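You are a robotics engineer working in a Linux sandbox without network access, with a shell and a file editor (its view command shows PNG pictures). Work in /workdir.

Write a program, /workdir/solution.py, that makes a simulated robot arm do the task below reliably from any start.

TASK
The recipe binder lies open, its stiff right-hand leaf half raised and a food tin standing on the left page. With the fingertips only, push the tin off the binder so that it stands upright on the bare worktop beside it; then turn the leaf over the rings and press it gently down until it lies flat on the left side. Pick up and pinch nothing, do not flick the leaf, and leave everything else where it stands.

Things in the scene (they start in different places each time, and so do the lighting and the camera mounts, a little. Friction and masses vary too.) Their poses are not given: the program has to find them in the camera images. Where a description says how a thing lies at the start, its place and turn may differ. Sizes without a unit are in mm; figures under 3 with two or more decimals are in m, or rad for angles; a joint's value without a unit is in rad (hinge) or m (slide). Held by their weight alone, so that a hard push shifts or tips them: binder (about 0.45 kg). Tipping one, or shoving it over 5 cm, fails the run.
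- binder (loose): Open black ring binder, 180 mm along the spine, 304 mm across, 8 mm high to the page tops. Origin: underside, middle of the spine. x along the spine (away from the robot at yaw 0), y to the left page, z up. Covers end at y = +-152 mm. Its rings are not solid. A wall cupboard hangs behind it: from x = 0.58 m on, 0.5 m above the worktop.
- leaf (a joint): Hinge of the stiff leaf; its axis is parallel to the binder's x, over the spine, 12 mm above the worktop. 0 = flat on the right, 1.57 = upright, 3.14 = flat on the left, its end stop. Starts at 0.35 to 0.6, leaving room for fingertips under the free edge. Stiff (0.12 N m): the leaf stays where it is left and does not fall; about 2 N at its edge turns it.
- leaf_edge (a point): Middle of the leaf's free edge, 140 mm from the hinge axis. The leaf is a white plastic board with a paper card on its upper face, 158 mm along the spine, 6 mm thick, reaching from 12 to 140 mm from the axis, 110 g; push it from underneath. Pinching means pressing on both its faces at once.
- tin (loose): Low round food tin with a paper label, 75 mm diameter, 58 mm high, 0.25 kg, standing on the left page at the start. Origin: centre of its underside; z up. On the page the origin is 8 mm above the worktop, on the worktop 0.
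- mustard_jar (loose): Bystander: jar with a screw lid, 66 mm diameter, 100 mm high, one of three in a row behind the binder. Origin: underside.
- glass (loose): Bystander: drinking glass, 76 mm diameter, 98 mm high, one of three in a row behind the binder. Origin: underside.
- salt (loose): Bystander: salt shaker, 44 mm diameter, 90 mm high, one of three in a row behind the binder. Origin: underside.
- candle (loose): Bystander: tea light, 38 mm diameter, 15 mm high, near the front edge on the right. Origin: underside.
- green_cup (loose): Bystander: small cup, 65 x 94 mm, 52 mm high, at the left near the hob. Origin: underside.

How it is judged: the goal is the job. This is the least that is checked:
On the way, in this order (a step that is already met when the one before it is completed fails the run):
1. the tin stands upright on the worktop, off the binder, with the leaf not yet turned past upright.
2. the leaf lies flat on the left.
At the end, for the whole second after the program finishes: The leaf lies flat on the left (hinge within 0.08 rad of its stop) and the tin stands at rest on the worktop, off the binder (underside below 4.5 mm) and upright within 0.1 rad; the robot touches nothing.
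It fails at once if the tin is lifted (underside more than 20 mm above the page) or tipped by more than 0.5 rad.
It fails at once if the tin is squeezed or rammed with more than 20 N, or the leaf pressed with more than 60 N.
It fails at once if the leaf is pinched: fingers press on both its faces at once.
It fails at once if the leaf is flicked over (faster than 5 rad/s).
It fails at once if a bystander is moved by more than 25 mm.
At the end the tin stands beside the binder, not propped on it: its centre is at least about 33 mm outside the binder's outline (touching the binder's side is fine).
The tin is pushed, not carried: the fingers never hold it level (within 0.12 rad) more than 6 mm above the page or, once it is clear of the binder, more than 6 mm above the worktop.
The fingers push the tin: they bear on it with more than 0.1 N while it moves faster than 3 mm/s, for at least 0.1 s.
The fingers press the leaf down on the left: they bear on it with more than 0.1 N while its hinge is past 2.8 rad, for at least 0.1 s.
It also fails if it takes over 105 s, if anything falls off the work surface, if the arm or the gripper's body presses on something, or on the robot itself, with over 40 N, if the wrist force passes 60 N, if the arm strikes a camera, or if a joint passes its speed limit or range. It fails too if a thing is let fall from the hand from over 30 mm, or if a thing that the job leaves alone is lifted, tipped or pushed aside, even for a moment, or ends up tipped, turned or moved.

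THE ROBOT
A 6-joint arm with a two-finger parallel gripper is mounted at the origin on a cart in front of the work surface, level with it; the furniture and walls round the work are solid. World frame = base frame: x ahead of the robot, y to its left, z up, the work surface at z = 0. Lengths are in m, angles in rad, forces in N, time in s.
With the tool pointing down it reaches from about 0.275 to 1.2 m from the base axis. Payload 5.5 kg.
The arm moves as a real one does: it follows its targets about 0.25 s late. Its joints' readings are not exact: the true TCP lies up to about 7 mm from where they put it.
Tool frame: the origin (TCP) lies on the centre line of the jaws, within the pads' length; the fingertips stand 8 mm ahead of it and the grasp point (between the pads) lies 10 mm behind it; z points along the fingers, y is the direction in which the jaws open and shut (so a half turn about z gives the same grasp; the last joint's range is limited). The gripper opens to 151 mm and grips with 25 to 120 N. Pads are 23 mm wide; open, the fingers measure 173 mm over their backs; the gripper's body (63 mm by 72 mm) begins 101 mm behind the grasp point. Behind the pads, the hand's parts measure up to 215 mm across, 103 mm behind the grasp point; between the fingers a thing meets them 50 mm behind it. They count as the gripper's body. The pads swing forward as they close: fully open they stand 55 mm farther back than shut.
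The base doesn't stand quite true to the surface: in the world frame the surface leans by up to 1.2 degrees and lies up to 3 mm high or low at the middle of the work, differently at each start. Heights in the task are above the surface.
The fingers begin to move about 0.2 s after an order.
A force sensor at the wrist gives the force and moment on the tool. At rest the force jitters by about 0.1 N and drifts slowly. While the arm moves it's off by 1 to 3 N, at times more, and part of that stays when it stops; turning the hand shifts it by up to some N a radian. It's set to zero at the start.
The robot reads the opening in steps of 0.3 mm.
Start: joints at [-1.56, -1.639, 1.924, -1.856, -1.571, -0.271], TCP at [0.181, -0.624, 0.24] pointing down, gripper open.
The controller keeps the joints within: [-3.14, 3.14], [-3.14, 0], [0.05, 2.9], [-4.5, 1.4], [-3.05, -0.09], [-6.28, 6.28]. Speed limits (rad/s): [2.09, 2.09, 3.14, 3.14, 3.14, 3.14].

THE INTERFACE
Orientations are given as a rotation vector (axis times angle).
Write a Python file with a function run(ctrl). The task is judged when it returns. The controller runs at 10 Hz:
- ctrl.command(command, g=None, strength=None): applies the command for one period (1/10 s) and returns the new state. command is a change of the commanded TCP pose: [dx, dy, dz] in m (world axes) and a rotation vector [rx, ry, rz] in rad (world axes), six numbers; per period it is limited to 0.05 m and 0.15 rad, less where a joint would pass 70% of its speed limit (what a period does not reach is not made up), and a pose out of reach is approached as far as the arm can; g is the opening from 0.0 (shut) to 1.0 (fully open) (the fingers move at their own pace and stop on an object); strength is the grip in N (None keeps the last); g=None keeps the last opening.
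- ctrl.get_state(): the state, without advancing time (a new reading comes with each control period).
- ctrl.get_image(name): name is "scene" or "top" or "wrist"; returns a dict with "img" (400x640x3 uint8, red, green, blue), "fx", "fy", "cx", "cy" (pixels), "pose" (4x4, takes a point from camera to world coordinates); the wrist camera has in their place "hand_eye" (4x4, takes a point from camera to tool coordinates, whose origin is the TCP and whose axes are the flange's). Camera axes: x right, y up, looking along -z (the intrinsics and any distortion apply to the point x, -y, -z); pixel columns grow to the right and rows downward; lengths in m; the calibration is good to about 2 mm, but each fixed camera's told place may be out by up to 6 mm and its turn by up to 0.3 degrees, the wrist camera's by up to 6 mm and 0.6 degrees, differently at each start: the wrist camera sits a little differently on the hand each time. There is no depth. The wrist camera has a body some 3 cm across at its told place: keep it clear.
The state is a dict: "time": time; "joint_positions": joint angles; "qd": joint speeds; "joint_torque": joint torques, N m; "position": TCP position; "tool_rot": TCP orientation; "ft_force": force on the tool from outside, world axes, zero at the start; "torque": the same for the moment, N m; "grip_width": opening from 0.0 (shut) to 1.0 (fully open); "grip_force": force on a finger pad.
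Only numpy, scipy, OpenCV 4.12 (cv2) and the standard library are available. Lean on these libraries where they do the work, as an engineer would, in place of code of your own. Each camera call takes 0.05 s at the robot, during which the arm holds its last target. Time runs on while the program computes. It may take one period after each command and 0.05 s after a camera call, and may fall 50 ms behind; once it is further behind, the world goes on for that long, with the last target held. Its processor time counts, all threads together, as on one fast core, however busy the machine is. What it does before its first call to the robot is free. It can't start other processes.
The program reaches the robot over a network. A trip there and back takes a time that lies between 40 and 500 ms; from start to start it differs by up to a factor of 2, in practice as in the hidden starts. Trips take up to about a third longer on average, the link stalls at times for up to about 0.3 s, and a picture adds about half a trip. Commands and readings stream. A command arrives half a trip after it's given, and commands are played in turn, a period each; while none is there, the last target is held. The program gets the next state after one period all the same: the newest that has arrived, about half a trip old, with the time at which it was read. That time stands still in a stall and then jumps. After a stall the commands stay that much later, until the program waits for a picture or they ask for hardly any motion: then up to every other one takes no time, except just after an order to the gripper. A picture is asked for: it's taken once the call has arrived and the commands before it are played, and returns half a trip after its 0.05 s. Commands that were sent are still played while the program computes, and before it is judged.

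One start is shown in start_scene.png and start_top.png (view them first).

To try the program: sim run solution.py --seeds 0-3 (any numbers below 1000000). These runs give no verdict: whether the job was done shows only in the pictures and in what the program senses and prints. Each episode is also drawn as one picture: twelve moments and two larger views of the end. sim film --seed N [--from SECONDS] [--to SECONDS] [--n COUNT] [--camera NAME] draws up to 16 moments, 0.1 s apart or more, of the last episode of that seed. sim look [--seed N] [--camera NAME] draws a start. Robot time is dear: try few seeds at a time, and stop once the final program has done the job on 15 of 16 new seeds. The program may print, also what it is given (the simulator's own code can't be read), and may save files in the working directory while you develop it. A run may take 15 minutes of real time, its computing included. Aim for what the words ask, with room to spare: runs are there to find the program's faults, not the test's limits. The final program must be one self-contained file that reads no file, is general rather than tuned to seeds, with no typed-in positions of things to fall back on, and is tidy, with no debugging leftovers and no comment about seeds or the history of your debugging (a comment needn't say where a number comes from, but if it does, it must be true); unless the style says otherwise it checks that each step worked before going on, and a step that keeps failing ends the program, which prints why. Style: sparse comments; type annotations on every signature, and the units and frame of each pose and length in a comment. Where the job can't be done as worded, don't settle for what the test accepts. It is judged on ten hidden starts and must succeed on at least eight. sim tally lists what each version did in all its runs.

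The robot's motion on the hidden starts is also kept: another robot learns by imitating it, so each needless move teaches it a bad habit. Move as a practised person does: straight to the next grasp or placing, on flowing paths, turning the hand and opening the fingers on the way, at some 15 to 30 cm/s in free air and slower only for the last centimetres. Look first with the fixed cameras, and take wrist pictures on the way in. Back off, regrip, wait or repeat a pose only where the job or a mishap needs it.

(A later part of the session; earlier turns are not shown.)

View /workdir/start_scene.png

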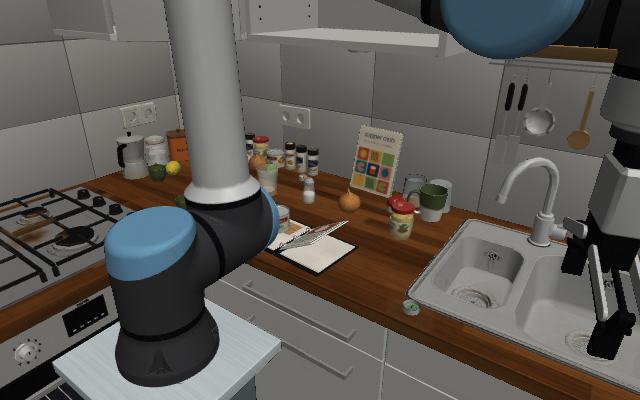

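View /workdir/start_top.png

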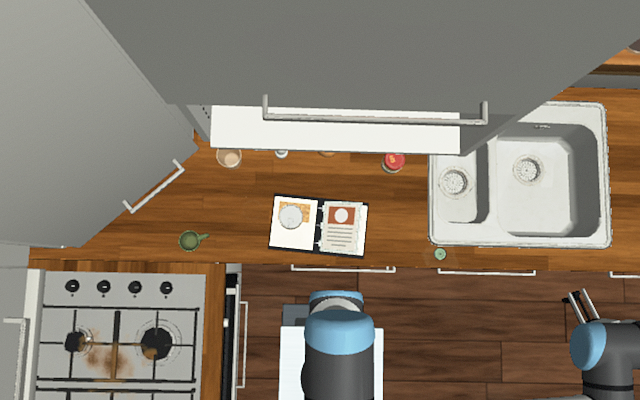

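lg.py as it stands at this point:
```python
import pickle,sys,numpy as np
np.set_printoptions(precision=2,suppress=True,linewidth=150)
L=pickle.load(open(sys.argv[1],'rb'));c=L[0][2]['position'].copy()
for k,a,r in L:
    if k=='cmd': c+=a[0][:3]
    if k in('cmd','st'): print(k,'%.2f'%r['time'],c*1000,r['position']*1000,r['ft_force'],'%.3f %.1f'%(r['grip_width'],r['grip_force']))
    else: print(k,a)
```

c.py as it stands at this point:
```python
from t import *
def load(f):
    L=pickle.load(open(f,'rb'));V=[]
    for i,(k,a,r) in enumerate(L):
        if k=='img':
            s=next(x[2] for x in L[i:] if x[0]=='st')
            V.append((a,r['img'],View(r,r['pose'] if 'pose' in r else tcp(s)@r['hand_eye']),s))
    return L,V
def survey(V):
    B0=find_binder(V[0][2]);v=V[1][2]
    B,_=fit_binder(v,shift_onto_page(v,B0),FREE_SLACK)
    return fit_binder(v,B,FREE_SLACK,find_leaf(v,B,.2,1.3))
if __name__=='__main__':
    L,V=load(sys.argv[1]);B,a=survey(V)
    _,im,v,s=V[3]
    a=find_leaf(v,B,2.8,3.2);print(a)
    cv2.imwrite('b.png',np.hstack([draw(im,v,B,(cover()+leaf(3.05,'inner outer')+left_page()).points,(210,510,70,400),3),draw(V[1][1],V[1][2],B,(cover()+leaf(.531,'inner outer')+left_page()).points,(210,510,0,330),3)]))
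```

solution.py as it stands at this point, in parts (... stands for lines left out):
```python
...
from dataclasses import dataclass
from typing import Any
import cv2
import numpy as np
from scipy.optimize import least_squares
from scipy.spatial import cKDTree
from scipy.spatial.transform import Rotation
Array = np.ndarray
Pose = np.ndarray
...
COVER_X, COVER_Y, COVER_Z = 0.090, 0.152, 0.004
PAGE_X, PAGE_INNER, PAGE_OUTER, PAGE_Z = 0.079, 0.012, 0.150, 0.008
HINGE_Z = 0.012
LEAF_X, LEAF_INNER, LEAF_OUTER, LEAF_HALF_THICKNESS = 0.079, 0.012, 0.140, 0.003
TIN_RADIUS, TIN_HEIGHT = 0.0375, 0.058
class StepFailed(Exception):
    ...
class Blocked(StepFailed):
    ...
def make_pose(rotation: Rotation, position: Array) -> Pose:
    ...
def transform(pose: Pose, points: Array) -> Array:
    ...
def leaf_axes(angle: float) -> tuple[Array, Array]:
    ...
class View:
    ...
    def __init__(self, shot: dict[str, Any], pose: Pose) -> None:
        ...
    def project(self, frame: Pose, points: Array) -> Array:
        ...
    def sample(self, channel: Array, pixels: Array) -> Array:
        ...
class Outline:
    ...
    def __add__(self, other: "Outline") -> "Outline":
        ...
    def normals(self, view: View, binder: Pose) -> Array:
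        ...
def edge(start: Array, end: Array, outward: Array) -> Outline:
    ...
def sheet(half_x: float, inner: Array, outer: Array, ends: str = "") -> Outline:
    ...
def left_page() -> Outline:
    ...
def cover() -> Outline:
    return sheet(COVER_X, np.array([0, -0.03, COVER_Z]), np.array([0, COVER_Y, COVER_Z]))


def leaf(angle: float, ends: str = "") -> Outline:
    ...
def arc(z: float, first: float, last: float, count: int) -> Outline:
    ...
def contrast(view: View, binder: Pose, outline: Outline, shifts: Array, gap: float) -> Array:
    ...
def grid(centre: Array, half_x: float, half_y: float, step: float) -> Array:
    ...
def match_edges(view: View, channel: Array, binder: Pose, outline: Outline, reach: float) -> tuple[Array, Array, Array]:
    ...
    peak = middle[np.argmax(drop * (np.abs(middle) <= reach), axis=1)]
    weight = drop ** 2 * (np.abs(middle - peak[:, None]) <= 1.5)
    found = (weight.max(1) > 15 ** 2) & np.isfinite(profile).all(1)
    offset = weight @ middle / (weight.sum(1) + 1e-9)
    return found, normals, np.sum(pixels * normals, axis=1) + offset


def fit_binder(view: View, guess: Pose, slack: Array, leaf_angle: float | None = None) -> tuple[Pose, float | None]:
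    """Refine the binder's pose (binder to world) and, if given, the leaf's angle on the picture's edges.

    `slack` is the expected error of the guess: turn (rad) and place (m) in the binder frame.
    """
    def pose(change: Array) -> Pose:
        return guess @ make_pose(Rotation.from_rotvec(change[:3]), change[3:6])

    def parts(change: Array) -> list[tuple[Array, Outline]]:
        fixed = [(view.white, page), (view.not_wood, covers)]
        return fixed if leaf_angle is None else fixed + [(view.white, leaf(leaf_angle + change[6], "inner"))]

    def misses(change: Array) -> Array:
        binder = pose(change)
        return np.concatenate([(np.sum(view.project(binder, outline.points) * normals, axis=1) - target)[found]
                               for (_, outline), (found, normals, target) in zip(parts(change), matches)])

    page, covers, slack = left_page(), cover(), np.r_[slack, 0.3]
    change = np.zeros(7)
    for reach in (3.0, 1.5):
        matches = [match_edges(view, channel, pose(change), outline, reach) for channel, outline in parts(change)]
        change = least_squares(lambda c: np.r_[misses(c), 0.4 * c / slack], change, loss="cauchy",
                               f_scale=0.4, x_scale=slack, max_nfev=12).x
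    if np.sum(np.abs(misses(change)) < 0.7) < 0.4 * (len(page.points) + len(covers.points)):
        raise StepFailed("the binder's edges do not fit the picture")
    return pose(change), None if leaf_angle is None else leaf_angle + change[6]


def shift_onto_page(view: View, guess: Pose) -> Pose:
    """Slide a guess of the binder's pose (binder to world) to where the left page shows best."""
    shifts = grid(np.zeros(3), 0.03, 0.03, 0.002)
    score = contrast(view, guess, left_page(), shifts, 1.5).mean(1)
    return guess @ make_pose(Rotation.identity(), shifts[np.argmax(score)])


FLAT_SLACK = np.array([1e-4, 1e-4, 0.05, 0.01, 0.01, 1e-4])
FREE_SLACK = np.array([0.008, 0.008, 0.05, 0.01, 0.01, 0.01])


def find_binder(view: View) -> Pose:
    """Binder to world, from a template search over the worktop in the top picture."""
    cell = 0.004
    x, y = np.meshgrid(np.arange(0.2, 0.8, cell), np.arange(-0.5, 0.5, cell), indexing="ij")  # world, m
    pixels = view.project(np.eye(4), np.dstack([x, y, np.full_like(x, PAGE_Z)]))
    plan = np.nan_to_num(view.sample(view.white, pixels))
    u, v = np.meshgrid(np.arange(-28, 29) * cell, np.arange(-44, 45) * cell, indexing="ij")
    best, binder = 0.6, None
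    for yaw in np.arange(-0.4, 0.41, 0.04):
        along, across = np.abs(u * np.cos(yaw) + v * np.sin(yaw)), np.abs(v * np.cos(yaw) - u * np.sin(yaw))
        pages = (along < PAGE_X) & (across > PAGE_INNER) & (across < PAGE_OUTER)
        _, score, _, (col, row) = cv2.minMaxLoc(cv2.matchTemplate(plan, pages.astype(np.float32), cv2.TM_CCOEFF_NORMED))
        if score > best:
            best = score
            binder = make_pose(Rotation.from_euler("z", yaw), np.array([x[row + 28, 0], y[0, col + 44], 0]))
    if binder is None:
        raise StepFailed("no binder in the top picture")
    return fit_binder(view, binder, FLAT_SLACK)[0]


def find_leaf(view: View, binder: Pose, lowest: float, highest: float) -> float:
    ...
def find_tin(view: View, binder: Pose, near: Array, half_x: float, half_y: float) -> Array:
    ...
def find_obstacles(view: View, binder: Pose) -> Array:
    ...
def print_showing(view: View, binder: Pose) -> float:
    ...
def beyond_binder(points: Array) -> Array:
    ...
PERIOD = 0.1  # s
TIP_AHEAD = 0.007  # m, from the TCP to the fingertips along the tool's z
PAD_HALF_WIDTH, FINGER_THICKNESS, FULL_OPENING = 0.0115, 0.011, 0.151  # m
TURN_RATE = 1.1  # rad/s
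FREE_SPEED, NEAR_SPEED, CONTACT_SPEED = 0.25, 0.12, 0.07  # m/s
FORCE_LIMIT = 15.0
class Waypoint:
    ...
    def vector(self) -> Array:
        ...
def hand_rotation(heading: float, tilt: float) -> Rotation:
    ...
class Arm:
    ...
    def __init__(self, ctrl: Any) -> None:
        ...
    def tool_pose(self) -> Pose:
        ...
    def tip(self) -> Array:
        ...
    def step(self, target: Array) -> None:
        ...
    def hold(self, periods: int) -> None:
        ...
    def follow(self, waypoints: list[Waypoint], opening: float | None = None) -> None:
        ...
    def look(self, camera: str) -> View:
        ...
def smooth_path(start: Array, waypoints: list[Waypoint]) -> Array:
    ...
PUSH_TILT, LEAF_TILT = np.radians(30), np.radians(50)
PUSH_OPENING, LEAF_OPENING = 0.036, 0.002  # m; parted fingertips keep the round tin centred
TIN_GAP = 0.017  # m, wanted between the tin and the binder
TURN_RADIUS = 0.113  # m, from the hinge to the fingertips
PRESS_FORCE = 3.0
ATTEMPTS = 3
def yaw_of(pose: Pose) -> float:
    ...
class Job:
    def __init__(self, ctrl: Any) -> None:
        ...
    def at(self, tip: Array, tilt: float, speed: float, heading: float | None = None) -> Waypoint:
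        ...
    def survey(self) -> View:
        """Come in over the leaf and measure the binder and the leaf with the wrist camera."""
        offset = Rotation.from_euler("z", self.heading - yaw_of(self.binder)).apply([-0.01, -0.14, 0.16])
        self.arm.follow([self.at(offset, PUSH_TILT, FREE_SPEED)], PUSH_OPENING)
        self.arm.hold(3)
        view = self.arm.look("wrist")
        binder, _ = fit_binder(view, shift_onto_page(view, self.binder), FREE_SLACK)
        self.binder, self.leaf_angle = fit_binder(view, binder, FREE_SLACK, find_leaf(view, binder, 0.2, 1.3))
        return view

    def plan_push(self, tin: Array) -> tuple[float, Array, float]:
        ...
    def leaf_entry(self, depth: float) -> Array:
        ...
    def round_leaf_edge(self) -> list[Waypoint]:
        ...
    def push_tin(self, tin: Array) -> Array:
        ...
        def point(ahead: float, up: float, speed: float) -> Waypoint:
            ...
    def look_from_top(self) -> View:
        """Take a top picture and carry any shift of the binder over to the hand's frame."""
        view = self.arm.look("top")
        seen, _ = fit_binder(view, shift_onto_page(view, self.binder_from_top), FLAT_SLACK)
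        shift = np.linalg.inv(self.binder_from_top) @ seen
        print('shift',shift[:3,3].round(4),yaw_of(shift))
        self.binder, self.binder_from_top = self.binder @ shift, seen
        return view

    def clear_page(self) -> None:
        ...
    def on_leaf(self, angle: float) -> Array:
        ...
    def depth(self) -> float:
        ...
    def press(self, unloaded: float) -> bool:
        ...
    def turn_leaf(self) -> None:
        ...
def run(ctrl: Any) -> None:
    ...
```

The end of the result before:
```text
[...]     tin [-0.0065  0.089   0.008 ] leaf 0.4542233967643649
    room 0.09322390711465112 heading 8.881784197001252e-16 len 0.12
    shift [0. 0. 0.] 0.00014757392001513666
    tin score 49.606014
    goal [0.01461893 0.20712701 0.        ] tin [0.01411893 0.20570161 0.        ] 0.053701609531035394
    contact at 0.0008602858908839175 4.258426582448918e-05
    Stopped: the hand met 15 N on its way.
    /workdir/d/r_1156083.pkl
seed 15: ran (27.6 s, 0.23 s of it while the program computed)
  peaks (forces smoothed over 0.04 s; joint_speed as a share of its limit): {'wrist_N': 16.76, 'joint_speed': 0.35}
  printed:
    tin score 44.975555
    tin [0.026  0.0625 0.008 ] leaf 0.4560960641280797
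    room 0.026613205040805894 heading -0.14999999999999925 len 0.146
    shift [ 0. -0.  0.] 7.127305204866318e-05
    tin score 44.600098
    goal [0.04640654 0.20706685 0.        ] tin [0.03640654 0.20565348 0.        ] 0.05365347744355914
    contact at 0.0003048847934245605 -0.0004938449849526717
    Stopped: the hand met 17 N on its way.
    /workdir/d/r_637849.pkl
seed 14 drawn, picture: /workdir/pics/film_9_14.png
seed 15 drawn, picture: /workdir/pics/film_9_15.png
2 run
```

```bash
cd /workdir; for f in d/r_*; do echo $f; python3 lg.py $f | tail -n 42 | head -36 | cut -c1-100; done; cat > c2.py <<'E'
from c import *
import glob
o=[]
for f in sorted(glob.glob('d/r_*')):
    L,V=load(f);B,a=survey(V)
    _,im,v,s=V[3]
    o.append(draw(im,v,B,(cover()+leaf(3.05,'inner outer')).points,(190,510,70,400),2))
cv2.imwrite('b.png',np.hstack(o))
E
python3 -W ignore c2.py
```

View /workdir/b.png

```text
d/r_1156083.pkl
cmd 20.66 [505.35  16.62  33.87] [505.35  16.69  34.6 ] [0.3  0.6  0.42] 0.013 0.2
cmd 20.76 [505.35  16.62  33.75] [505.36  16.67  34.49] [0.09 0.63 0.44] 0.013 0.2
cmd 20.84 [505.35  16.62  33.63] [505.36  16.66  34.38] [0.13 0.65 0.47] 0.013 0.2
cmd 20.95 [505.35  16.62  33.51] [505.34  16.69  34.24] [0.08 0.71 0.26] 0.013 0.2
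cmd 21.05 [505.35  16.62  33.39] [505.35  16.68  34.11] [0.21 0.66 0.67] 0.013 0.2
cmd 21.16 [505.35  16.62  33.27] [505.35  16.68  33.98] [0.01 0.62 0.43] 0.013 0.2
cmd 21.26 [505.35  16.62  33.15] [505.36  16.67  33.87] [0.03 0.75 0.46] 0.013 0.2
cmd 21.34 [505.35  16.62  33.03] [505.37  16.68  33.77] [0.21 0.77 0.55] 0.013 0.2
cmd 21.43 [505.35  16.62  32.91] [505.33  16.71  33.67] [0.23 0.72 0.58] 0.013 0.2
cmd 21.54 [505.35  16.62  32.79] [505.33  16.7   33.52] [0.2  0.6  0.45] 0.013 0.2
cmd 21.63 [505.35  16.62  32.67] [505.36  16.68  33.41] [0.26 0.93 0.62] 0.013 0.2
cmd 21.73 [505.35  16.62  32.55] [505.34  16.68  33.29] [0.47 1.02 0.6 ] 0.013 0.2
cmd 21.86 [505.35  16.62  32.43] [505.36  16.68  33.15] [0.47 0.69 0.53] 0.013 0.2
cmd 21.95 [505.35  16.62  32.31] [505.35  16.7   33.02] [0.4  0.78 0.68] 0.013 0.2
cmd 22.05 [505.35  16.62  32.19] [505.36  16.69  32.91] [0.31 0.78 0.53] 0.013 0.2
cmd 22.16 [505.35  16.62  32.07] [505.33  16.71  32.77] [0.33 0.64 0.44] 0.013 0.2
cmd 22.26 [505.35  16.62  31.95] [505.35  16.71  32.67] [0.26 0.63 0.65] 0.013 0.2
cmd 22.29 [505.35  16.62  31.83] [505.35  16.69  32.63] [0.2  0.75 0.51] 0.013 0.2
cmd 22.43 [505.35  16.62  31.71] [505.36  16.68  32.45] [0.18 0.9  0.58] 0.013 0.2
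cmd 22.55 [505.35  16.62  31.59] [505.34  16.69  32.31] [0.42 0.7  0.58] 0.013 0.2
cmd 22.62 [505.35  16.62  31.47] [505.34  16.69  32.21] [0.33 0.69 0.49] 0.013 0.2
cmd 22.75 [505.35  16.62  31.35] [505.36  16.68  32.08] [0.5  0.83 0.53] 0.013 0.2
cmd 22.83 [505.35  16.62  31.23] [505.36  16.66  31.97] [0.44 0.74 0.67] 0.013 0.2
cmd 22.93 [505.35  16.62  31.11] [505.34  16.71  31.84] [0.38 0.78 0.59] 0.013 0.2
cmd 23.02 [505.35  16.62  30.99] [505.36  16.68  31.74] [0.35 0.86 0.74] 0.013 0.2
cmd 23.10 [505.35  16.62  30.87] [505.35  16.7   31.64] [0.35 0.89 0.79] 0.013 0.2
cmd 23.22 [505.35  16.62  30.75] [505.34  16.69  31.51] [0.3  0.89 0.62] 0.013 0.2
cmd 23.34 [505.35  16.62  30.63] [505.36  16.69  31.37] [0.35 0.74 1.2 ] 0.013 0.5
cmd 23.41 [505.35  16.62  30.51] [505.37  16.68  31.31] [0.37 0.85 1.66] 0.013 0.7
cmd 23.53 [505.35  16.62  30.39] [505.39  16.69  31.19] [0.34 0.9  2.79] 0.013 1.3
cmd 23.65 [505.35  16.62  30.27] [505.41  16.7   31.09] [-0.18  0.82  4.56] 0.013 2.1
cmd 23.74 [505.35  16.62  30.27] [505.42  16.7   31.02] [-0.4   0.64  6.02] 0.013 2.9
cmd 23.85 [505.35  16.62  30.27] [505.46  16.7   30.94] [-0.9   0.49  8.07] 0.013 3.9
cmd 23.93 [505.35  16.62  30.27] [505.48  16.68  30.89] [-1.31  0.29  9.46] 0.013 4.6
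cmd 24.03 [505.35  16.62  30.27] [505.49  16.68  30.82] [-1.84 -0.05 11.51] 0.013 5.7
cmd 24.14 [505.35  16.62  30.27] [505.52  16.7   30.76] [-2.25  0.1  13.31] 0.013 6.6
d/r_637849.pkl
cmd 21.39 [464.03 263.83  34.5 ] [464.07 263.86  35.23] [-0.31 -0.1   0.97] 0.013 0.3
cmd 21.50 [464.03 263.83  34.38] [464.07 263.86  35.1 ] [-0.21  0.02  0.87] 0.013 0.3
cmd 21.57 [464.03 263.83  34.26] [464.08 263.85  35.02] [-0.22  0.21  1.08] 0.013 0.3
cmd 21.70 [464.03 263.83  34.14] [464.08 263.85  34.86] [-0.2  -0.12  0.91] 0.013 0.3
cmd 21.82 [464.03 263.83  34.02] [464.07 263.86  34.72] [-0.28  0.15  1.06] 0.013 0.3
cmd 21.92 [464.03 263.83  33.9 ] [464.08 263.85  34.61] [-0.36  0.26  0.95] 0.013 0.3
cmd 21.99 [464.03 263.83  33.78] [464.06 263.86  34.52] [-0.14  0.13  0.95] 0.013 0.3
cmd 22.11 [464.03 263.83  33.66] [464.05 263.87  34.37] [-0.23 -0.08  0.93] 0.013 0.3
cmd 22.20 [464.03 263.83  33.54] [464.06 263.84  34.26] [-0.34 -0.    1.05] 0.013 0.3
cmd 22.32 [464.03 263.83  33.42] [464.08 263.84  34.13] [-0.1   0.11  1.06] 0.013 0.3
cmd 22.43 [464.03 263.83  33.3 ] [464.06 263.87  34.  ] [-0.15 -0.16  1.04] 0.013 0.3
cmd 22.49 [464.03 263.83  33.18] [464.07 263.86  33.93] [-0.23  0.13  1.16] 0.013 0.3
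cmd 22.57 [464.03 263.83  33.06] [464.06 263.88  33.82] [-0.03  0.1   1.06] 0.013 0.3
cmd 22.72 [464.03 263.83  32.94] [464.07 263.85  33.66] [-0.32 -0.01  1.  ] 0.013 0.3
cmd 22.82 [464.03 263.83  32.82] [464.07 263.86  33.54] [-0.25  0.27  1.15] 0.013 0.3
cmd 22.93 [464.03 263.83  32.7 ] [464.07 263.86  33.41] [-0.44  0.11  1.31] 0.013 0.3
cmd 23.03 [464.03 263.83  32.58] [464.06 263.86  33.27] [-0.38  0.5   1.3 ] 0.013 0.3
cmd 23.10 [464.03 263.83  32.46] [464.07 263.86  33.2 ] [-0.52  0.26  1.2 ] 0.013 0.3
cmd 23.20 [464.03 263.83  32.34] [464.06 263.86  33.07] [-0.36  0.22  1.2 ] 0.013 0.3
cmd 23.31 [464.03 263.83  32.22] [464.06 263.86  32.94] [-0.47  0.29  1.07] 0.013 0.3
cmd 23.43 [464.03 263.83  32.1 ] [464.06 263.86  32.79] [-0.56  0.23  0.94] 0.013 0.3
cmd 23.51 [464.03 263.83  31.98] [464.06 263.87  32.71] [-0.39  0.19  0.94] 0.013 0.3
cmd 23.57 [464.03 263.83  31.86] [464.05 263.87  32.63] [-0.38  0.15  1.11] 0.013 0.3
cmd 23.72 [464.03 263.83  31.74] [464.06 263.87  32.46] [-0.29  0.25  1.06] 0.013 0.3
cmd 23.82 [464.03 263.83  31.62] [464.06 263.85  32.33] [-0.32  0.23  0.85] 0.013 0.3
cmd 23.93 [464.03 263.83  31.5 ] [464.05 263.87  32.2 ] [-0.23  0.17  0.88] 0.013 0.3
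cmd 24.01 [464.03 263.83  31.38] [464.06 263.86  32.1 ] [-0.43  0.26  0.78] 0.013 0.3
cmd 24.10 [464.03 263.83  31.26] [464.07 263.86  31.99] [-0.29  0.34  1.08] 0.013 0.4
cmd 24.19 [464.03 263.83  31.14] [464.07 263.88  31.9 ] [-0.28  0.3   1.79] 0.013 0.7
cmd 24.33 [464.03 263.83  31.02] [464.11 263.9   31.78] [-0.74  0.47  3.09] 0.013 1.4
cmd 24.43 [464.03 263.83  30.9 ] [464.13 263.9   31.7 ] [-1.39  0.39  4.41] 0.013 2.0
cmd 24.50 [464.03 263.83  30.9 ] [464.18 263.9   31.64] [-1.69 -0.12  5.53] 0.013 2.7
cmd 24.62 [464.03 263.83  30.9 ] [464.21 263.9   31.54] [-2.59 -0.7   7.95] 0.013 3.9
cmd 24.73 [464.03 263.83  30.9 ] [464.25 263.91  31.47] [-3.53 -1.37 10.3 ] 0.013 5.1
cmd 24.81 [464.03 263.83  30.9 ] [464.27 263.92  31.41] [-3.96 -1.97 11.92] 0.013 6.0
cmd 24.92 [464.03 263.83  30.9 ] [464.31 263.92  31.36] [-4.82 -2.54 13.94] 0.013 6.9
d/r_904074.pkl
cmd 21.73 [454.93  26.86  28.29] [454.9   26.92  28.9 ] [0.16 0.13 0.65] 0.013 0.3
cmd 21.81 [454.93  26.86  28.17] [454.92  26.9   28.8 ] [0.1  0.17 0.65] 0.013 0.3
cmd 21.88 [454.93  26.86  28.05] [454.94  26.89  28.72] [0.27 0.28 0.52] 0.013 0.3
cmd 22.02 [454.93  26.86  27.93] [454.91  26.91  28.55] [0.03 0.32 0.34] 0.013 0.3
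cmd 22.09 [454.93  26.86  27.81] [454.92  26.9   28.46] [0.05 0.13 0.28] 0.013 0.3
cmd 22.17 [454.93  26.86  27.69] [454.91  26.91  28.37] [0.09 0.06 0.25] 0.013 0.3
cmd 22.28 [454.93  26.86  27.57] [454.92  26.91  28.24] [0.02 0.35 0.6 ] 0.013 0.3
cmd 22.39 [454.93  26.86  27.45] [454.93  26.88  28.1 ] [0.01 0.3  0.44] 0.013 0.3
cmd 22.52 [454.93  26.86  27.33] [454.91  26.91  27.95] [0.11 0.19 0.53] 0.013 0.3
cmd 22.62 [454.93  26.86  27.21] [454.93  26.9   27.83] [0.08 0.31 0.44] 0.013 0.3
cmd 22.70 [454.93  26.86  27.09] [454.93  26.9   27.74] [-0.05  0.25  0.61] 0.013 0.3
cmd 22.82 [454.93  26.86  26.97] [454.92  26.9   27.58] [-0.03  0.21  0.54] 0.013 0.3
cmd 22.90 [454.93  26.86  26.85] [454.92  26.9   27.49] [0.   0.37 0.54] 0.013 0.3
cmd 23.02 [454.93  26.86  26.73] [454.92  26.9   27.36] [0.4  0.22 0.39] 0.013 0.3
cmd 23.11 [454.93  26.86  26.61] [454.92  26.89  27.24] [0.16 0.32 0.46] 0.013 0.3
cmd 23.20 [454.93  26.86  26.49] [454.93  26.91  27.14] [0.35 0.36 0.41] 0.013 0.3
cmd 23.27 [454.93  26.86  26.37] [454.92  26.9   27.05] [0.3  0.43 0.46] 0.013 0.3
cmd 23.43 [454.93  26.86  26.25] [454.93  26.9   26.88] [0.44 0.39 0.95] 0.013 0.6
cmd 23.48 [454.93  26.86  26.13] [454.94  26.91  26.83] [0.38 0.56 1.4 ] 0.013 0.8
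cmd 23.59 [454.93  26.86  26.01] [454.96  26.9   26.72] [0.13 0.42 2.85] 0.013 1.6
cmd 23.71 [454.93  26.86  26.01] [454.98  26.92  26.63] [-0.23  0.25  4.82] 0.013 2.5
cmd 23.82 [454.93  26.86  26.01] [455.02  26.91  26.55] [-0.59  0.34  6.97] 0.013 3.5
cmd 23.90 [454.93  26.86  26.01] [455.03  26.93  26.48] [-0.81  0.13  8.7 ] 0.013 4.4
cmd 24.02 [454.93  26.86  26.01] [455.05  26.93  26.42] [-1.28 -0.07 10.68] 0.013 5.4
cmd 24.12 [454.93  26.86  26.01] [455.07  26.92  26.38] [-1.65 -0.21 11.65] 0.013 5.9
cmd 24.21 [454.93  26.86  26.01] [455.07  26.91  26.36] [-1.74 -0.19 12.28] 0.013 6.2
cmd 24.32 [454.94  26.63  27.32] [455.08  26.93  26.35] [-1.81 -0.33 12.6 ] 0.013 6.3
cmd 24.39 [454.97  25.66  31.34] [455.06  26.92  26.35] [-1.82 -0.16 12.6 ] 0.013 6.4
cmd 24.52 [455.13  22.44  39.69] [455.07  26.92  26.35] [-1.87 -0.23 12.81] 0.013 6.4
cmd 24.62 [455.49  15.92  51.39] [455.05  26.91  26.47] [-1.3   0.46  9.59] 0.013 4.8
cmd 24.73 [456.09   5.64  65.3 ] [454.9   26.72  27.2 ] [-0.18 -0.11 -0.53] 0.013 0.0
cmd 24.82 [456.83  -6.65  79.5 ] [454.87  26.01  29.51] [-0.03  0.54 -1.18] 0.013 0.0
cmd 24.93 [457.54 -18.18  92.06] [454.97  23.77  35.25] [ 0.17  0.22 -0.98] 0.013 0.0
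cmd 25.02 [458.04 -26.46 101.08] [455.25  19.74  42.82] [-0.01  1.22 -0.32] 0.013 0.0
cmd 25.11 [458.29 -30.48 105.45] [455.75  13.39  52.52] [ 0.5   1.21 -1.05] 0.013 0.0
cmd 25.20 [458.36 -31.74 106.82] [456.41   4.96  63.6 ] [-0.53  0.77  0.16] 0.013 0.0
```

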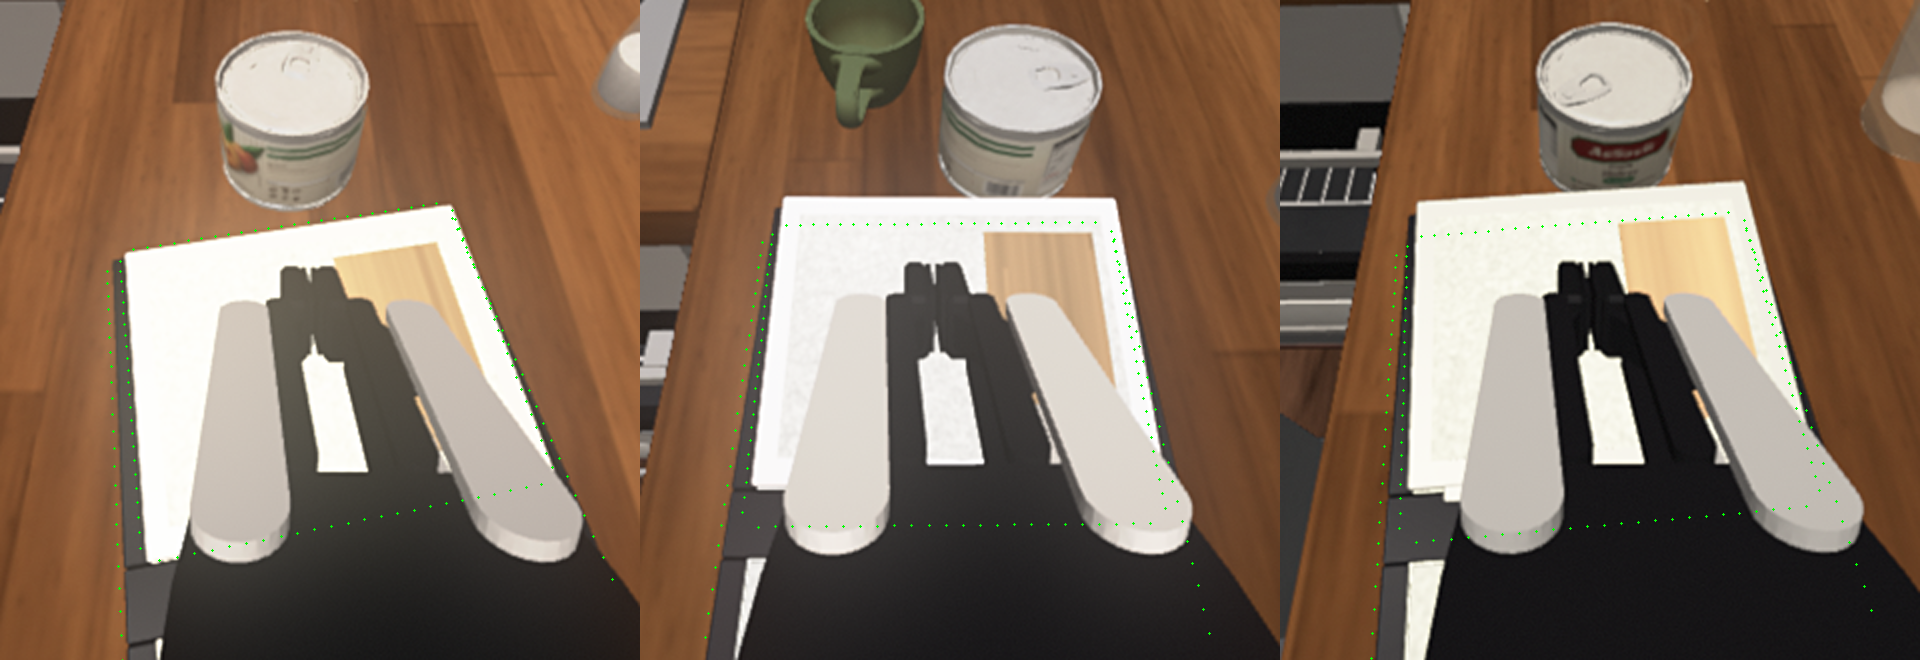

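```bash
cd /workdir; cat > sl.py <<'E'
import sys,subprocess,cv2,numpy as np
seed,a,b=sys.argv[1:4]
f=subprocess.run(f'sim film --seed {seed} --from {a} --to {b} --n 16 --camera top',shell=True,capture_output=True,text=True).stdout.split()[-1]
m=cv2.imread(f)
T=[m[r*225+105:r*225+160,c*300+95:c*300+215] for r in range(4) for c in range(4)]
t=[cv2.resize(x,None,fx=4,fy=4,interpolation=cv2.INTER_CUBIC) for x in T]
g=t[0][...,0].astype('f4');n,l,st,_=cv2.connectedComponentsWithStats((g>150).astype('u1'))
k=min([i for i in range(1,n) if st[i,4]>3500],key=lambda i:st[i,0]);x,y,w,h=st[k,:4]
tp=g[y-6:y+h+6,x-6:x+w//2]
for i,q in enumerate(t):
    u=cv2.minMaxLoc(cv2.matchTemplate(q[...,0].astype('f4'),tp,cv2.TM_CCOEFF_NORMED))[3]
    cv2.putText(q,'%.1fs %.0f,%.0f mm'%(float(a)+(float(b)-float(a))*i/15,(x-6-u[0])*1.7,(y-6-u[1])*1.7),(5,20),0,.7,(0,255,0),2)
cv2.imwrite('a.png',np.vstack([np.hstack(t[i:i+4]) for i in range(0,16,4)]))
E
python3 sl.py 15 12.2 15.2; python3 lg.py d/r_637849.pkl | grep -A50 -m2 "img top" | tail -50 | cut -c1-100
```

View /workdir/a.png

```text
st 11.73 [461.39   8.14  71.65] [461.39   8.11  73.85] [-0.22 -0.76  0.25] 0.013 0.0
cmd 11.92 [461.4    8.74  71.15] [461.39   8.12  72.21] [-0.38 -0.4   0.23] 0.013 0.0
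cmd 11.99 [461.42  10.54  69.66] [461.39   8.16  71.97] [-0.51 -0.57  0.56] 0.013 0.0
cmd 12.06 [461.47  14.13  66.68] [461.39   8.14  71.84] [-0.29 -0.34  0.5 ] 0.013 0.0
cmd 12.19 [461.54  18.92  62.71] [461.41   8.15  71.7 ] [-0.25 -0.58  0.58] 0.013 0.0
cmd 12.32 [461.62  24.3   58.24] [461.42   8.53  71.35] [-0.77 -0.54  0.91] 0.013 0.0
cmd 12.42 [461.69  29.69  53.77] [461.46   9.39  70.58] [-0.29 -0.74  1.19] 0.013 0.0
cmd 12.50 [461.76  34.58  49.72] [461.51  11.02  69.22] [-0.48 -0.57  0.55] 0.013 0.0
cmd 12.62 [461.82  38.48  46.49] [461.59  14.62  66.17] [-0.56 -0.66  0.38] 0.013 0.0
cmd 12.72 [461.85  41.03  44.87] [461.61  19.01  62.58] [ 0.43 -0.13  0.55] 0.013 0.0
cmd 12.82 [461.87  43.01  45.22] [461.7   22.93  59.28] [-0.06  0.16 -0.26] 0.013 0.0
cmd 12.92 [461.87  45.15  47.92] [461.76  27.56  55.46] [-0.29 -0.45 -0.17] 0.013 0.0
cmd 12.99 [461.88  47.81  52.67] [461.78  30.96  52.65] [-0.22 -0.65  0.17] 0.013 0.0
cmd 13.11 [461.88  50.62  58.86] [461.8   35.61  49.  ] [-0.72 -0.42  0.14] 0.013 0.0
cmd 13.16 [461.87  53.38  65.81] [461.8   37.26  47.88] [-0.1   0.13  0.52] 0.013 0.0
cmd 13.31 [461.87  56.32  73.06] [461.8   41.45  46.88] [ 0.08 -0.8  -0.03] 0.013 0.0
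cmd 13.42 [461.86  59.73  80.48] [461.83  44.16  48.77] [-0.37 -0.27 -0.15] 0.013 0.0
cmd 13.51 [461.87  63.82  87.95] [461.85  46.49  52.01] [-0.57 -0.28 -2.43] 0.013 0.7
cmd 13.60 [461.88  68.66  95.4 ] [461.9   48.88  56.51] [-0.51 -1.76 -1.91] 0.013 0.7
cmd 13.68 [461.9   74.32 102.76] [461.89  51.19  61.38] [-0.46 -0.44 -2.72] 0.013 0.6
cmd 13.81 [461.93  80.83 109.95] [461.9   54.89  69.61] [-0.06 -0.74 -1.32] 0.013 0.6
cmd 13.93 [461.97  88.24 116.76] [461.93  58.81  77.86] [-0.8   0.77 -1.1 ] 0.013 0.7
cmd 13.98 [462.02  96.67 122.84] [461.94  61.06  82.09] [-0.71  0.4  -2.59] 0.013 0.7
cmd 14.12 [462.09 106.24 127.72] [461.98  67.04  91.86] [-0.5  -0.36 -2.86] 0.013 0.8
cmd 14.22 [462.18 116.93 131.13] [462.04  72.84  99.77] [-0.5  -1.01 -1.43] 0.013 0.7
cmd 14.30 [462.28 128.54 133.07] [462.08  77.46 105.14] [ 0.36 -1.29 -1.92] 0.013 0.7
cmd 14.38 [462.4  140.82 133.66] [462.13  82.52 110.31] [ 0.94 -0.29 -1.26] 0.013 0.7
cmd 14.52 [462.53 153.51 132.94] [462.23  92.92 118.82] [-0.8  -1.12 -0.3 ] 0.013 0.7
cmd 14.62 [462.66 166.36 130.84] [462.35 101.52 123.81] [-0.25 -1.51 -1.63] 0.013 0.6
cmd 14.70 [462.8  179.16 127.27] [462.49 109.57 127.15] [-0.16 -1.43  0.4 ] 0.013 0.7
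cmd 14.81 [462.95 191.69 122.2 ] [462.63 121.15 130.26] [ 0.24 -1.35  0.91] 0.013 0.6
cmd 14.92 [463.1  203.84 115.72] [462.85 133.66 131.87] [ 0.25 -3.18  0.86] 0.013 0.6
cmd 15.00 [463.25 215.51 107.96] [463.01 143.75 132.03] [ 0.86 -1.42  1.55] 0.013 0.6
cmd 15.12 [463.4  226.63  99.01] [463.18 158.3  130.61] [ 1.24 -1.27  1.93] 0.013 0.6
cmd 15.22 [463.54 236.78  89.11] [463.33 170.89 127.85] [ 0.13 -1.5   1.72] 0.013 0.6
cmd 15.31 [463.67 245.44  78.73] [463.52 182.3  124.09] [ 0.16 -1.7   2.48] 0.013 0.6
cmd 15.42 [463.78 252.13  68.69] [463.73 195.52 118.12] [ 0.54 -1.35  3.3 ] 0.013 0.6
cmd 15.52 [463.87 256.89  59.65] [463.93 207.35 111.21] [-0.62 -0.23  2.13] 0.013 0.5
cmd 15.62 [463.94 260.07  52.  ] [464.11 218.6  103.13] [-0.38  0.51  2.03] 0.013 0.5
cmd 15.70 [463.99 262.07  46.15] [464.21 227.35  95.62] [-0.03 -0.33  0.65] 0.013 0.5
cmd 15.79 [464.02 263.21  42.32] [464.31 236.02  86.89] [-0.29  0.67  2.43] 0.013 0.6
cmd 15.87 [464.03 263.69  40.56] [464.39 242.19  79.67] [-0.24  1.8   1.63] 0.013 0.6
cmd 16.01 [464.03 263.83  40.02] [464.41 251.3   66.62] [-0.47 -2.81  1.32] 0.013 0.5
cmd 16.12 [464.03 263.83  40.02] [464.36 256.11  57.94] [-0.03 -0.69  0.17] 0.013 0.4
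cmd 16.21 [464.03 263.83  40.02] [464.19 259.05  51.88] [ 0.16 -0.28  0.22] 0.013 0.3
cmd 16.32 [464.03 263.83  40.02] [464.11 261.43  46.29] [ 0.38 -0.07  0.2 ] 0.013 0.3
img wrist
st 16.82 [464.03 263.83  40.02] [464.09 263.74  40.21] [-0.5  -1.02  0.97] 0.013 0.2
cmd 16.91 [464.03 263.83  39.9 ] [464.09 263.76  40.13] [-0.42 -1.13  0.79] 0.013 0.2
cmd 17.02 [464.03 263.83  39.78] [464.1  263.78  40.08] [-0.47 -1.02  0.94] 0.013 0.2
Exception ignored on flushing sys.stdout:
BrokenPipeError: [Errno 32] Broken pipe
```

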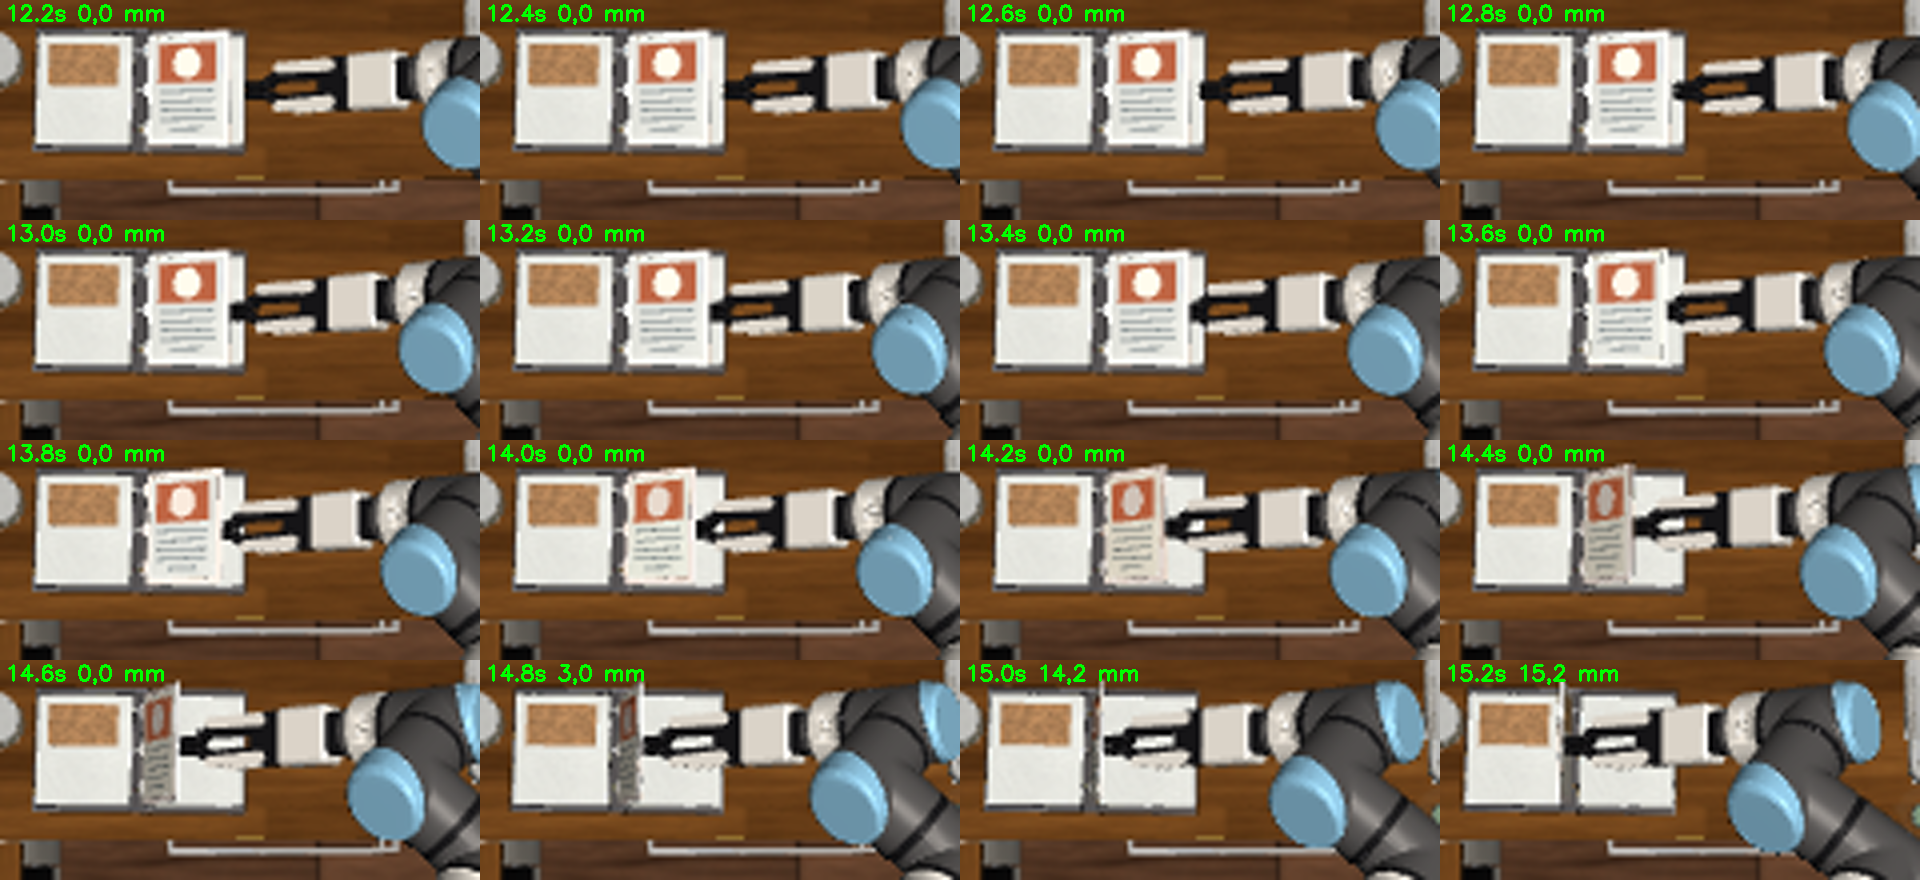

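```bash
cd /workdir; cat > qs.py <<'E'
from solution import *
import itertools
def path(a0,A,Rr,VA,V):
    ang=np.linspace(a0,2.4,60);r=np.interp(ang,[a0]+A,[.113 if a0>.4 else .119]+Rr);v=np.interp(ang,[a0]+VA,[.07]+V)
    pts=[np.r_[0,-x*np.cos(a),x*np.sin(a)] for a,x in zip(ang,r)]
    P=smooth_path(np.r_[pts[0],0,0],[Waypoint(p,0,0,s) for p,s in zip(pts[1:],v[1:])])[:,1:3]
    P=np.c_[[np.interp(np.arange(0,len(P)-1,.1),np.arange(len(P)),c) for c in P.T]].T
    p=P[0].copy();o=[]
    for q in P: p+=.053*(q-p);o.append(p.copy())
    return np.array(o)
def sim(P,mb,mf,W=4.41):
    y=0;th=np.arctan2(P[0,1],-P[0,0]);r=np.hypot(*P[0]);rm=r
    for v in np.diff(P,axis=0):
        if th>2.15: break
        e=np.array([-np.cos(th),np.sin(th)]);t=np.array([np.sin(th),np.cos(th)]);N=(.12+.082*np.cos(th))/r
        m=mb*(1 if y<.017 else 1.55)
        ds=v@e;F=N*(t+mf*np.sign(ds)*e)
        if abs(F[0])<=m*(W-F[1]): th+=v@t/r;r+=ds
        else:
            s=np.sign(F[0]);Ft=(m*(W-N*t[1])-s*N*t[0])/(s*e[0]+m*e[1]);d=v[1]/(r*t[1]);dy=v[0]-r*d*t[0]
            if abs(Ft)<=mf*N and d>=0 and dy*s>=0: th+=d;y+=dy
            else: ds=v[1]/e[1];r+=ds;y+=v[0]-ds*e[0]
        rm=max(rm,r)
    return y,rm
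def ev(*a):
    out=[];rm=0
    for mb in (.22,.25,.27,.285,.3,.33):
        ys=[]
        for a0 in (.36,.58):
            P=path(a0,*a)
            for mf,er in itertools.product((.8,1.2),((0,0),(.003,.002),(-.003,-.002))):
                y,r=sim(P+er,mb,mf);ys.append(y);rm=max(rm,r)
        out.append('%4.1f/%4.1f'%(np.mean(ys)*1e3,np.max(ys)*1e3))
    print(a,'\n   ',' '.join(out),'rmax %.0f'%(rm*1e3),'T',len(P)/100)
ev([1.2,2.2],[.129,.116],[1.6,2.6],[.13,.15])
for c in (1.25,1.32,1.38,1.45):
  for drop in (.012,.02):
    ev([c,c+.4,2.3],[.131,.131-drop,.131-drop-.005],[.9,c,c+.5],[.11,.07,.14])
E
python3 qs.py
```

```text
([1.2, 2.2], [0.129, 0.116], [1.6, 2.6], [0.13, 0.15]) 
    17.2/17.8 17.6/18.1  3.6/17.8  0.7/ 6.8 -0.2/ 3.1 -0.6/ 0.4 rmax 132 T 2.3
([1.25, 1.65, 2.3], [0.131, 0.11900000000000001, 0.114], [0.9, 1.25, 1.75], [0.11, 0.07, 0.14]) 
    17.3/17.7 17.6/17.8  6.3/17.8  0.2/ 5.7 -0.8/ 0.9 -0.8/ 0.0 rmax 134 T 2.5
([1.25, 1.65, 2.3], [0.131, 0.111, 0.106], [0.9, 1.25, 1.75], [0.11, 0.07, 0.14]) 
    17.4/17.8 17.5/17.6 13.2/17.8  6.1/17.8  0.1/ 3.7 -0.8/ 0.0 rmax 133 T 2.4
([1.32, 1.7200000000000002, 2.3], [0.131, 0.11900000000000001, 0.114], [0.9, 1.32, 1.82], [0.11, 0.07, 0.14]) 
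    17.3/17.8 17.4/17.7 -0.3/ 3.8 -0.9/ 0.3 -0.9/ 0.0 -0.7/ 0.0 rmax 134 T 2.5
([1.32, 1.7200000000000002, 2.3], [0.131, 0.111, 0.106], [0.9, 1.32, 1.82], [0.11, 0.07, 0.14]) 
    17.3/17.8 17.5/17.8  5.3/17.8 -0.6/ 1.6 -0.8/ 0.1 -0.7/ 0.0 rmax 134 T 2.5
([1.38, 1.7799999999999998, 2.3], [0.131, 0.11900000000000001, 0.114], [0.9, 1.38, 1.88], [0.11, 0.07, 0.14]) 
    17.5/17.8 15.2/17.7 -0.9/ 0.1 -0.9/ 0.0 -0.8/ 0.0 -0.6/ 0.0 rmax 135 T 2.5
([1.38, 1.7799999999999998, 2.3], [0.131, 0.111, 0.106], [0.9, 1.38, 1.88], [0.11, 0.07, 0.14]) 
    17.4/17.8 17.4/17.7 -0.8/ 1.3 -0.9/ 0.0 -0.8/ 0.0 -0.6/ 0.0 rmax 134 T 2.5
([1.45, 1.85, 2.3], [0.131, 0.11900000000000001, 0.114], [0.9, 1.45, 1.95], [0.11, 0.07, 0.14]) 
    17.4/17.8 14.7/17.8  0.7/ 3.4 -0.8/ 0.0 -0.7/ 0.0 -0.6/ 0.0 rmax 134 T 2.6
([1.45, 1.85, 2.3], [0.131, 0.111, 0.106], [0.9, 1.45, 1.95], [0.11, 0.07, 0.14]) 
    17.4/17.8 15.0/17.6  0.1/ 2.6 -0.8/ 0.0 -0.7/ 0.0 -0.6/ 0.0 rmax 134 T 2.5
```

```bash
cd /workdir; python3 - <<'E'
s=open('solution.py').read()
a=s.index("def fit_binder");b=s.index("def find_binder")
s=s[:a]+'''def fit_binder(view: View, guess: Pose, slack: Array, leaf_angle: float | None = None) -> tuple[Pose, float | None]:
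    """Refine the binder's pose (binder to world) and, if given, the leaf's angle on the picture's edges.

    `slack` is the expected error of the guess: turn (rad) and place (m) in the binder frame.
    """
    def pose(change: Array) -> Pose:
        return guess @ make_pose(Rotation.from_rotvec(change[:3]), change[3:6])

    def outlines(change: Array) -> list[Outline]:
        """The covers first, then the white things."""
        if leaf_angle is None:
            return [covers, page]
        if leaf_angle < np.pi / 2:
            return [covers, page, leaf(leaf_angle + change[6], "inner")]
        return [covers, leaf(leaf_angle + change[6], "inner outer")]

    def match(change: Array, reach: float) -> list[tuple[Array, Array, Array]]:
        binder = pose(change)
        found, normals, places = match_edges(view, view.not_wood, binder, covers, reach)
        inside = view.project(binder, covers.points) - 2.5 * normals
        found &= view.sample(view.white, inside[None])[0] < 120
        return [(found, normals, places)] + [match_edges(view, view.white, binder, outline, reach)
                                             for outline in outlines(change)[1:]]

    def misses(change: Array) -> Array:
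        binder = pose(change)
        return np.concatenate([(np.sum(view.project(binder, outline.points) * normals, axis=1) - places)[found]
                               for outline, (found, normals, places) in zip(outlines(change), matches)])

    page, covers, slack = left_page(), cover(), np.r_[slack, 0.1]
    change = np.zeros(7)
    for reach in (5.0, 2.5, 1.5):
        matches = match(change, reach)
        change = least_squares(lambda c: np.r_[misses(c), 0.4 * c / slack], change, loss="cauchy",
                               f_scale=0.25 * reach, x_scale=slack, max_nfev=8).x
    print('inliers',np.sum(np.abs(misses(change)) < 0.7),len(misses(change)))
    if np.sum(np.abs(misses(change)) < 0.7) < 50:
        raise StepFailed("the binder's edges do not fit the picture")
    return pose(change), None if leaf_angle is None else leaf_angle + change[6]


def slide_onto(view: View, guess: Pose, outline: Outline) -> Pose:
    """Slide a guess of the binder's pose (binder to world) to where a white outline shows best."""
    shifts = grid(np.zeros(3), 0.026, 0.036, 0.002)
    score = contrast(view, guess, outline, shifts, 2.0).mean(1)
    return guess @ make_pose(Rotation.identity(), shifts[np.argmax(score)])


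FLAT_SLACK = np.array([1e-4, 1e-4, 0.05, 0.01, 0.01, 1e-4])
FREE_SLACK = np.array([0.008, 0.008, 0.05, 0.01, 0.01, 0.01])
SLID_SLACK = np.array([0.003, 0.003, 0.05, 0.01, 0.01, 0.003])


'''+s[b:]
s=s.replace("shift_onto_page(view, self.binder)","slide_onto(view, self.binder, left_page())").replace("shift_onto_page(view, self.binder_from_top)","slide_onto(view, self.binder_from_top, left_page())")
s=s.replace("np.array([0, -0.03, COVER_Z])","np.array([0, -0.06, COVER_Z])")
open('solution.py','w').write(s)
E
sed -i 's/shift_onto_page(v,B0)/slide_onto(v,B0,left_page())/' c.py
cat > c2.py <<'E'
from c import *
import glob
o=[]
for f in sorted(glob.glob(sys.argv[1] if len(sys.argv)>1 else 'd/r_*')):
    L,V=load(f);B,a=survey(V)
    _,im,v,s=V[3];t=time.time()
    B2,an=fit_binder(v,slide_onto(v,B,leaf(3.05,'outer')),SLID_SLACK,3.05);t=time.time()-t
    D=transform(tcp(s),np.array([-PAD_HALF_WIDTH,0,TIP_AHEAD]));Db=transform(np.linalg.inv(B2),D)
    gap=Db[1]*np.tan(np.pi-an)
    i0=[i for i,x in enumerate(L) if x[0]=='img'][3]
    zs=np.array([(r['position'][2],r['grip_force']) for k,_,r in L[i0:] if k=='cmd']);k=np.argmax(zs[:,1]>1)
    true=s['position'][2]-(zs[k,0]+2*(zs[k,1]-.3)/15e3)
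    print(f,'slide',desc(np.linalg.inv(B)@B2),'r %.0f ang %.3f gap %.2f true %.2f  prior %.2f  height %.2f t %.2f'%(Db[1]*1e3,an,gap*1e3,true*1e3,transform(np.linalg.inv(B),D)[2]*1e3-15,Db[2]*1e3-15,t))
    o.append(draw(im,v,B2,(cover()+leaf(an,'inner outer')).points,(190,510,70,400),2))
while len(o)%3: o.append(o[0]*0)
cv2.imwrite('b.png',np.vstack([np.hstack(o[i:i+3]) for i in range(0,len(o),3)]))
E
python3 -W ignore c2.py
```

View /workdir/b.png

```text
inliers 139 139
inliers 126 132
inliers 179 191
inliers 44 44
Traceback (most recent call last):
  File "/workdir/c2.py", line 7, in <module>
    B2,an=fit_binder(v,slide_onto(v,B,leaf(3.05,'outer')),SLID_SLACK,3.05);t=time.time()-t
          ~~~~~~~~~~^^^^^^^^^^^^^^^^^^^^^^^^^^^^^^^^^^^^^^^^^^^^^^^^^^^^^^
  File "/workdir/solution.py", line 202, in fit_binder
    raise StepFailed("the binder's edges do not fit the picture")
solution.StepFailed: the binder's edges do not fit the picture
```

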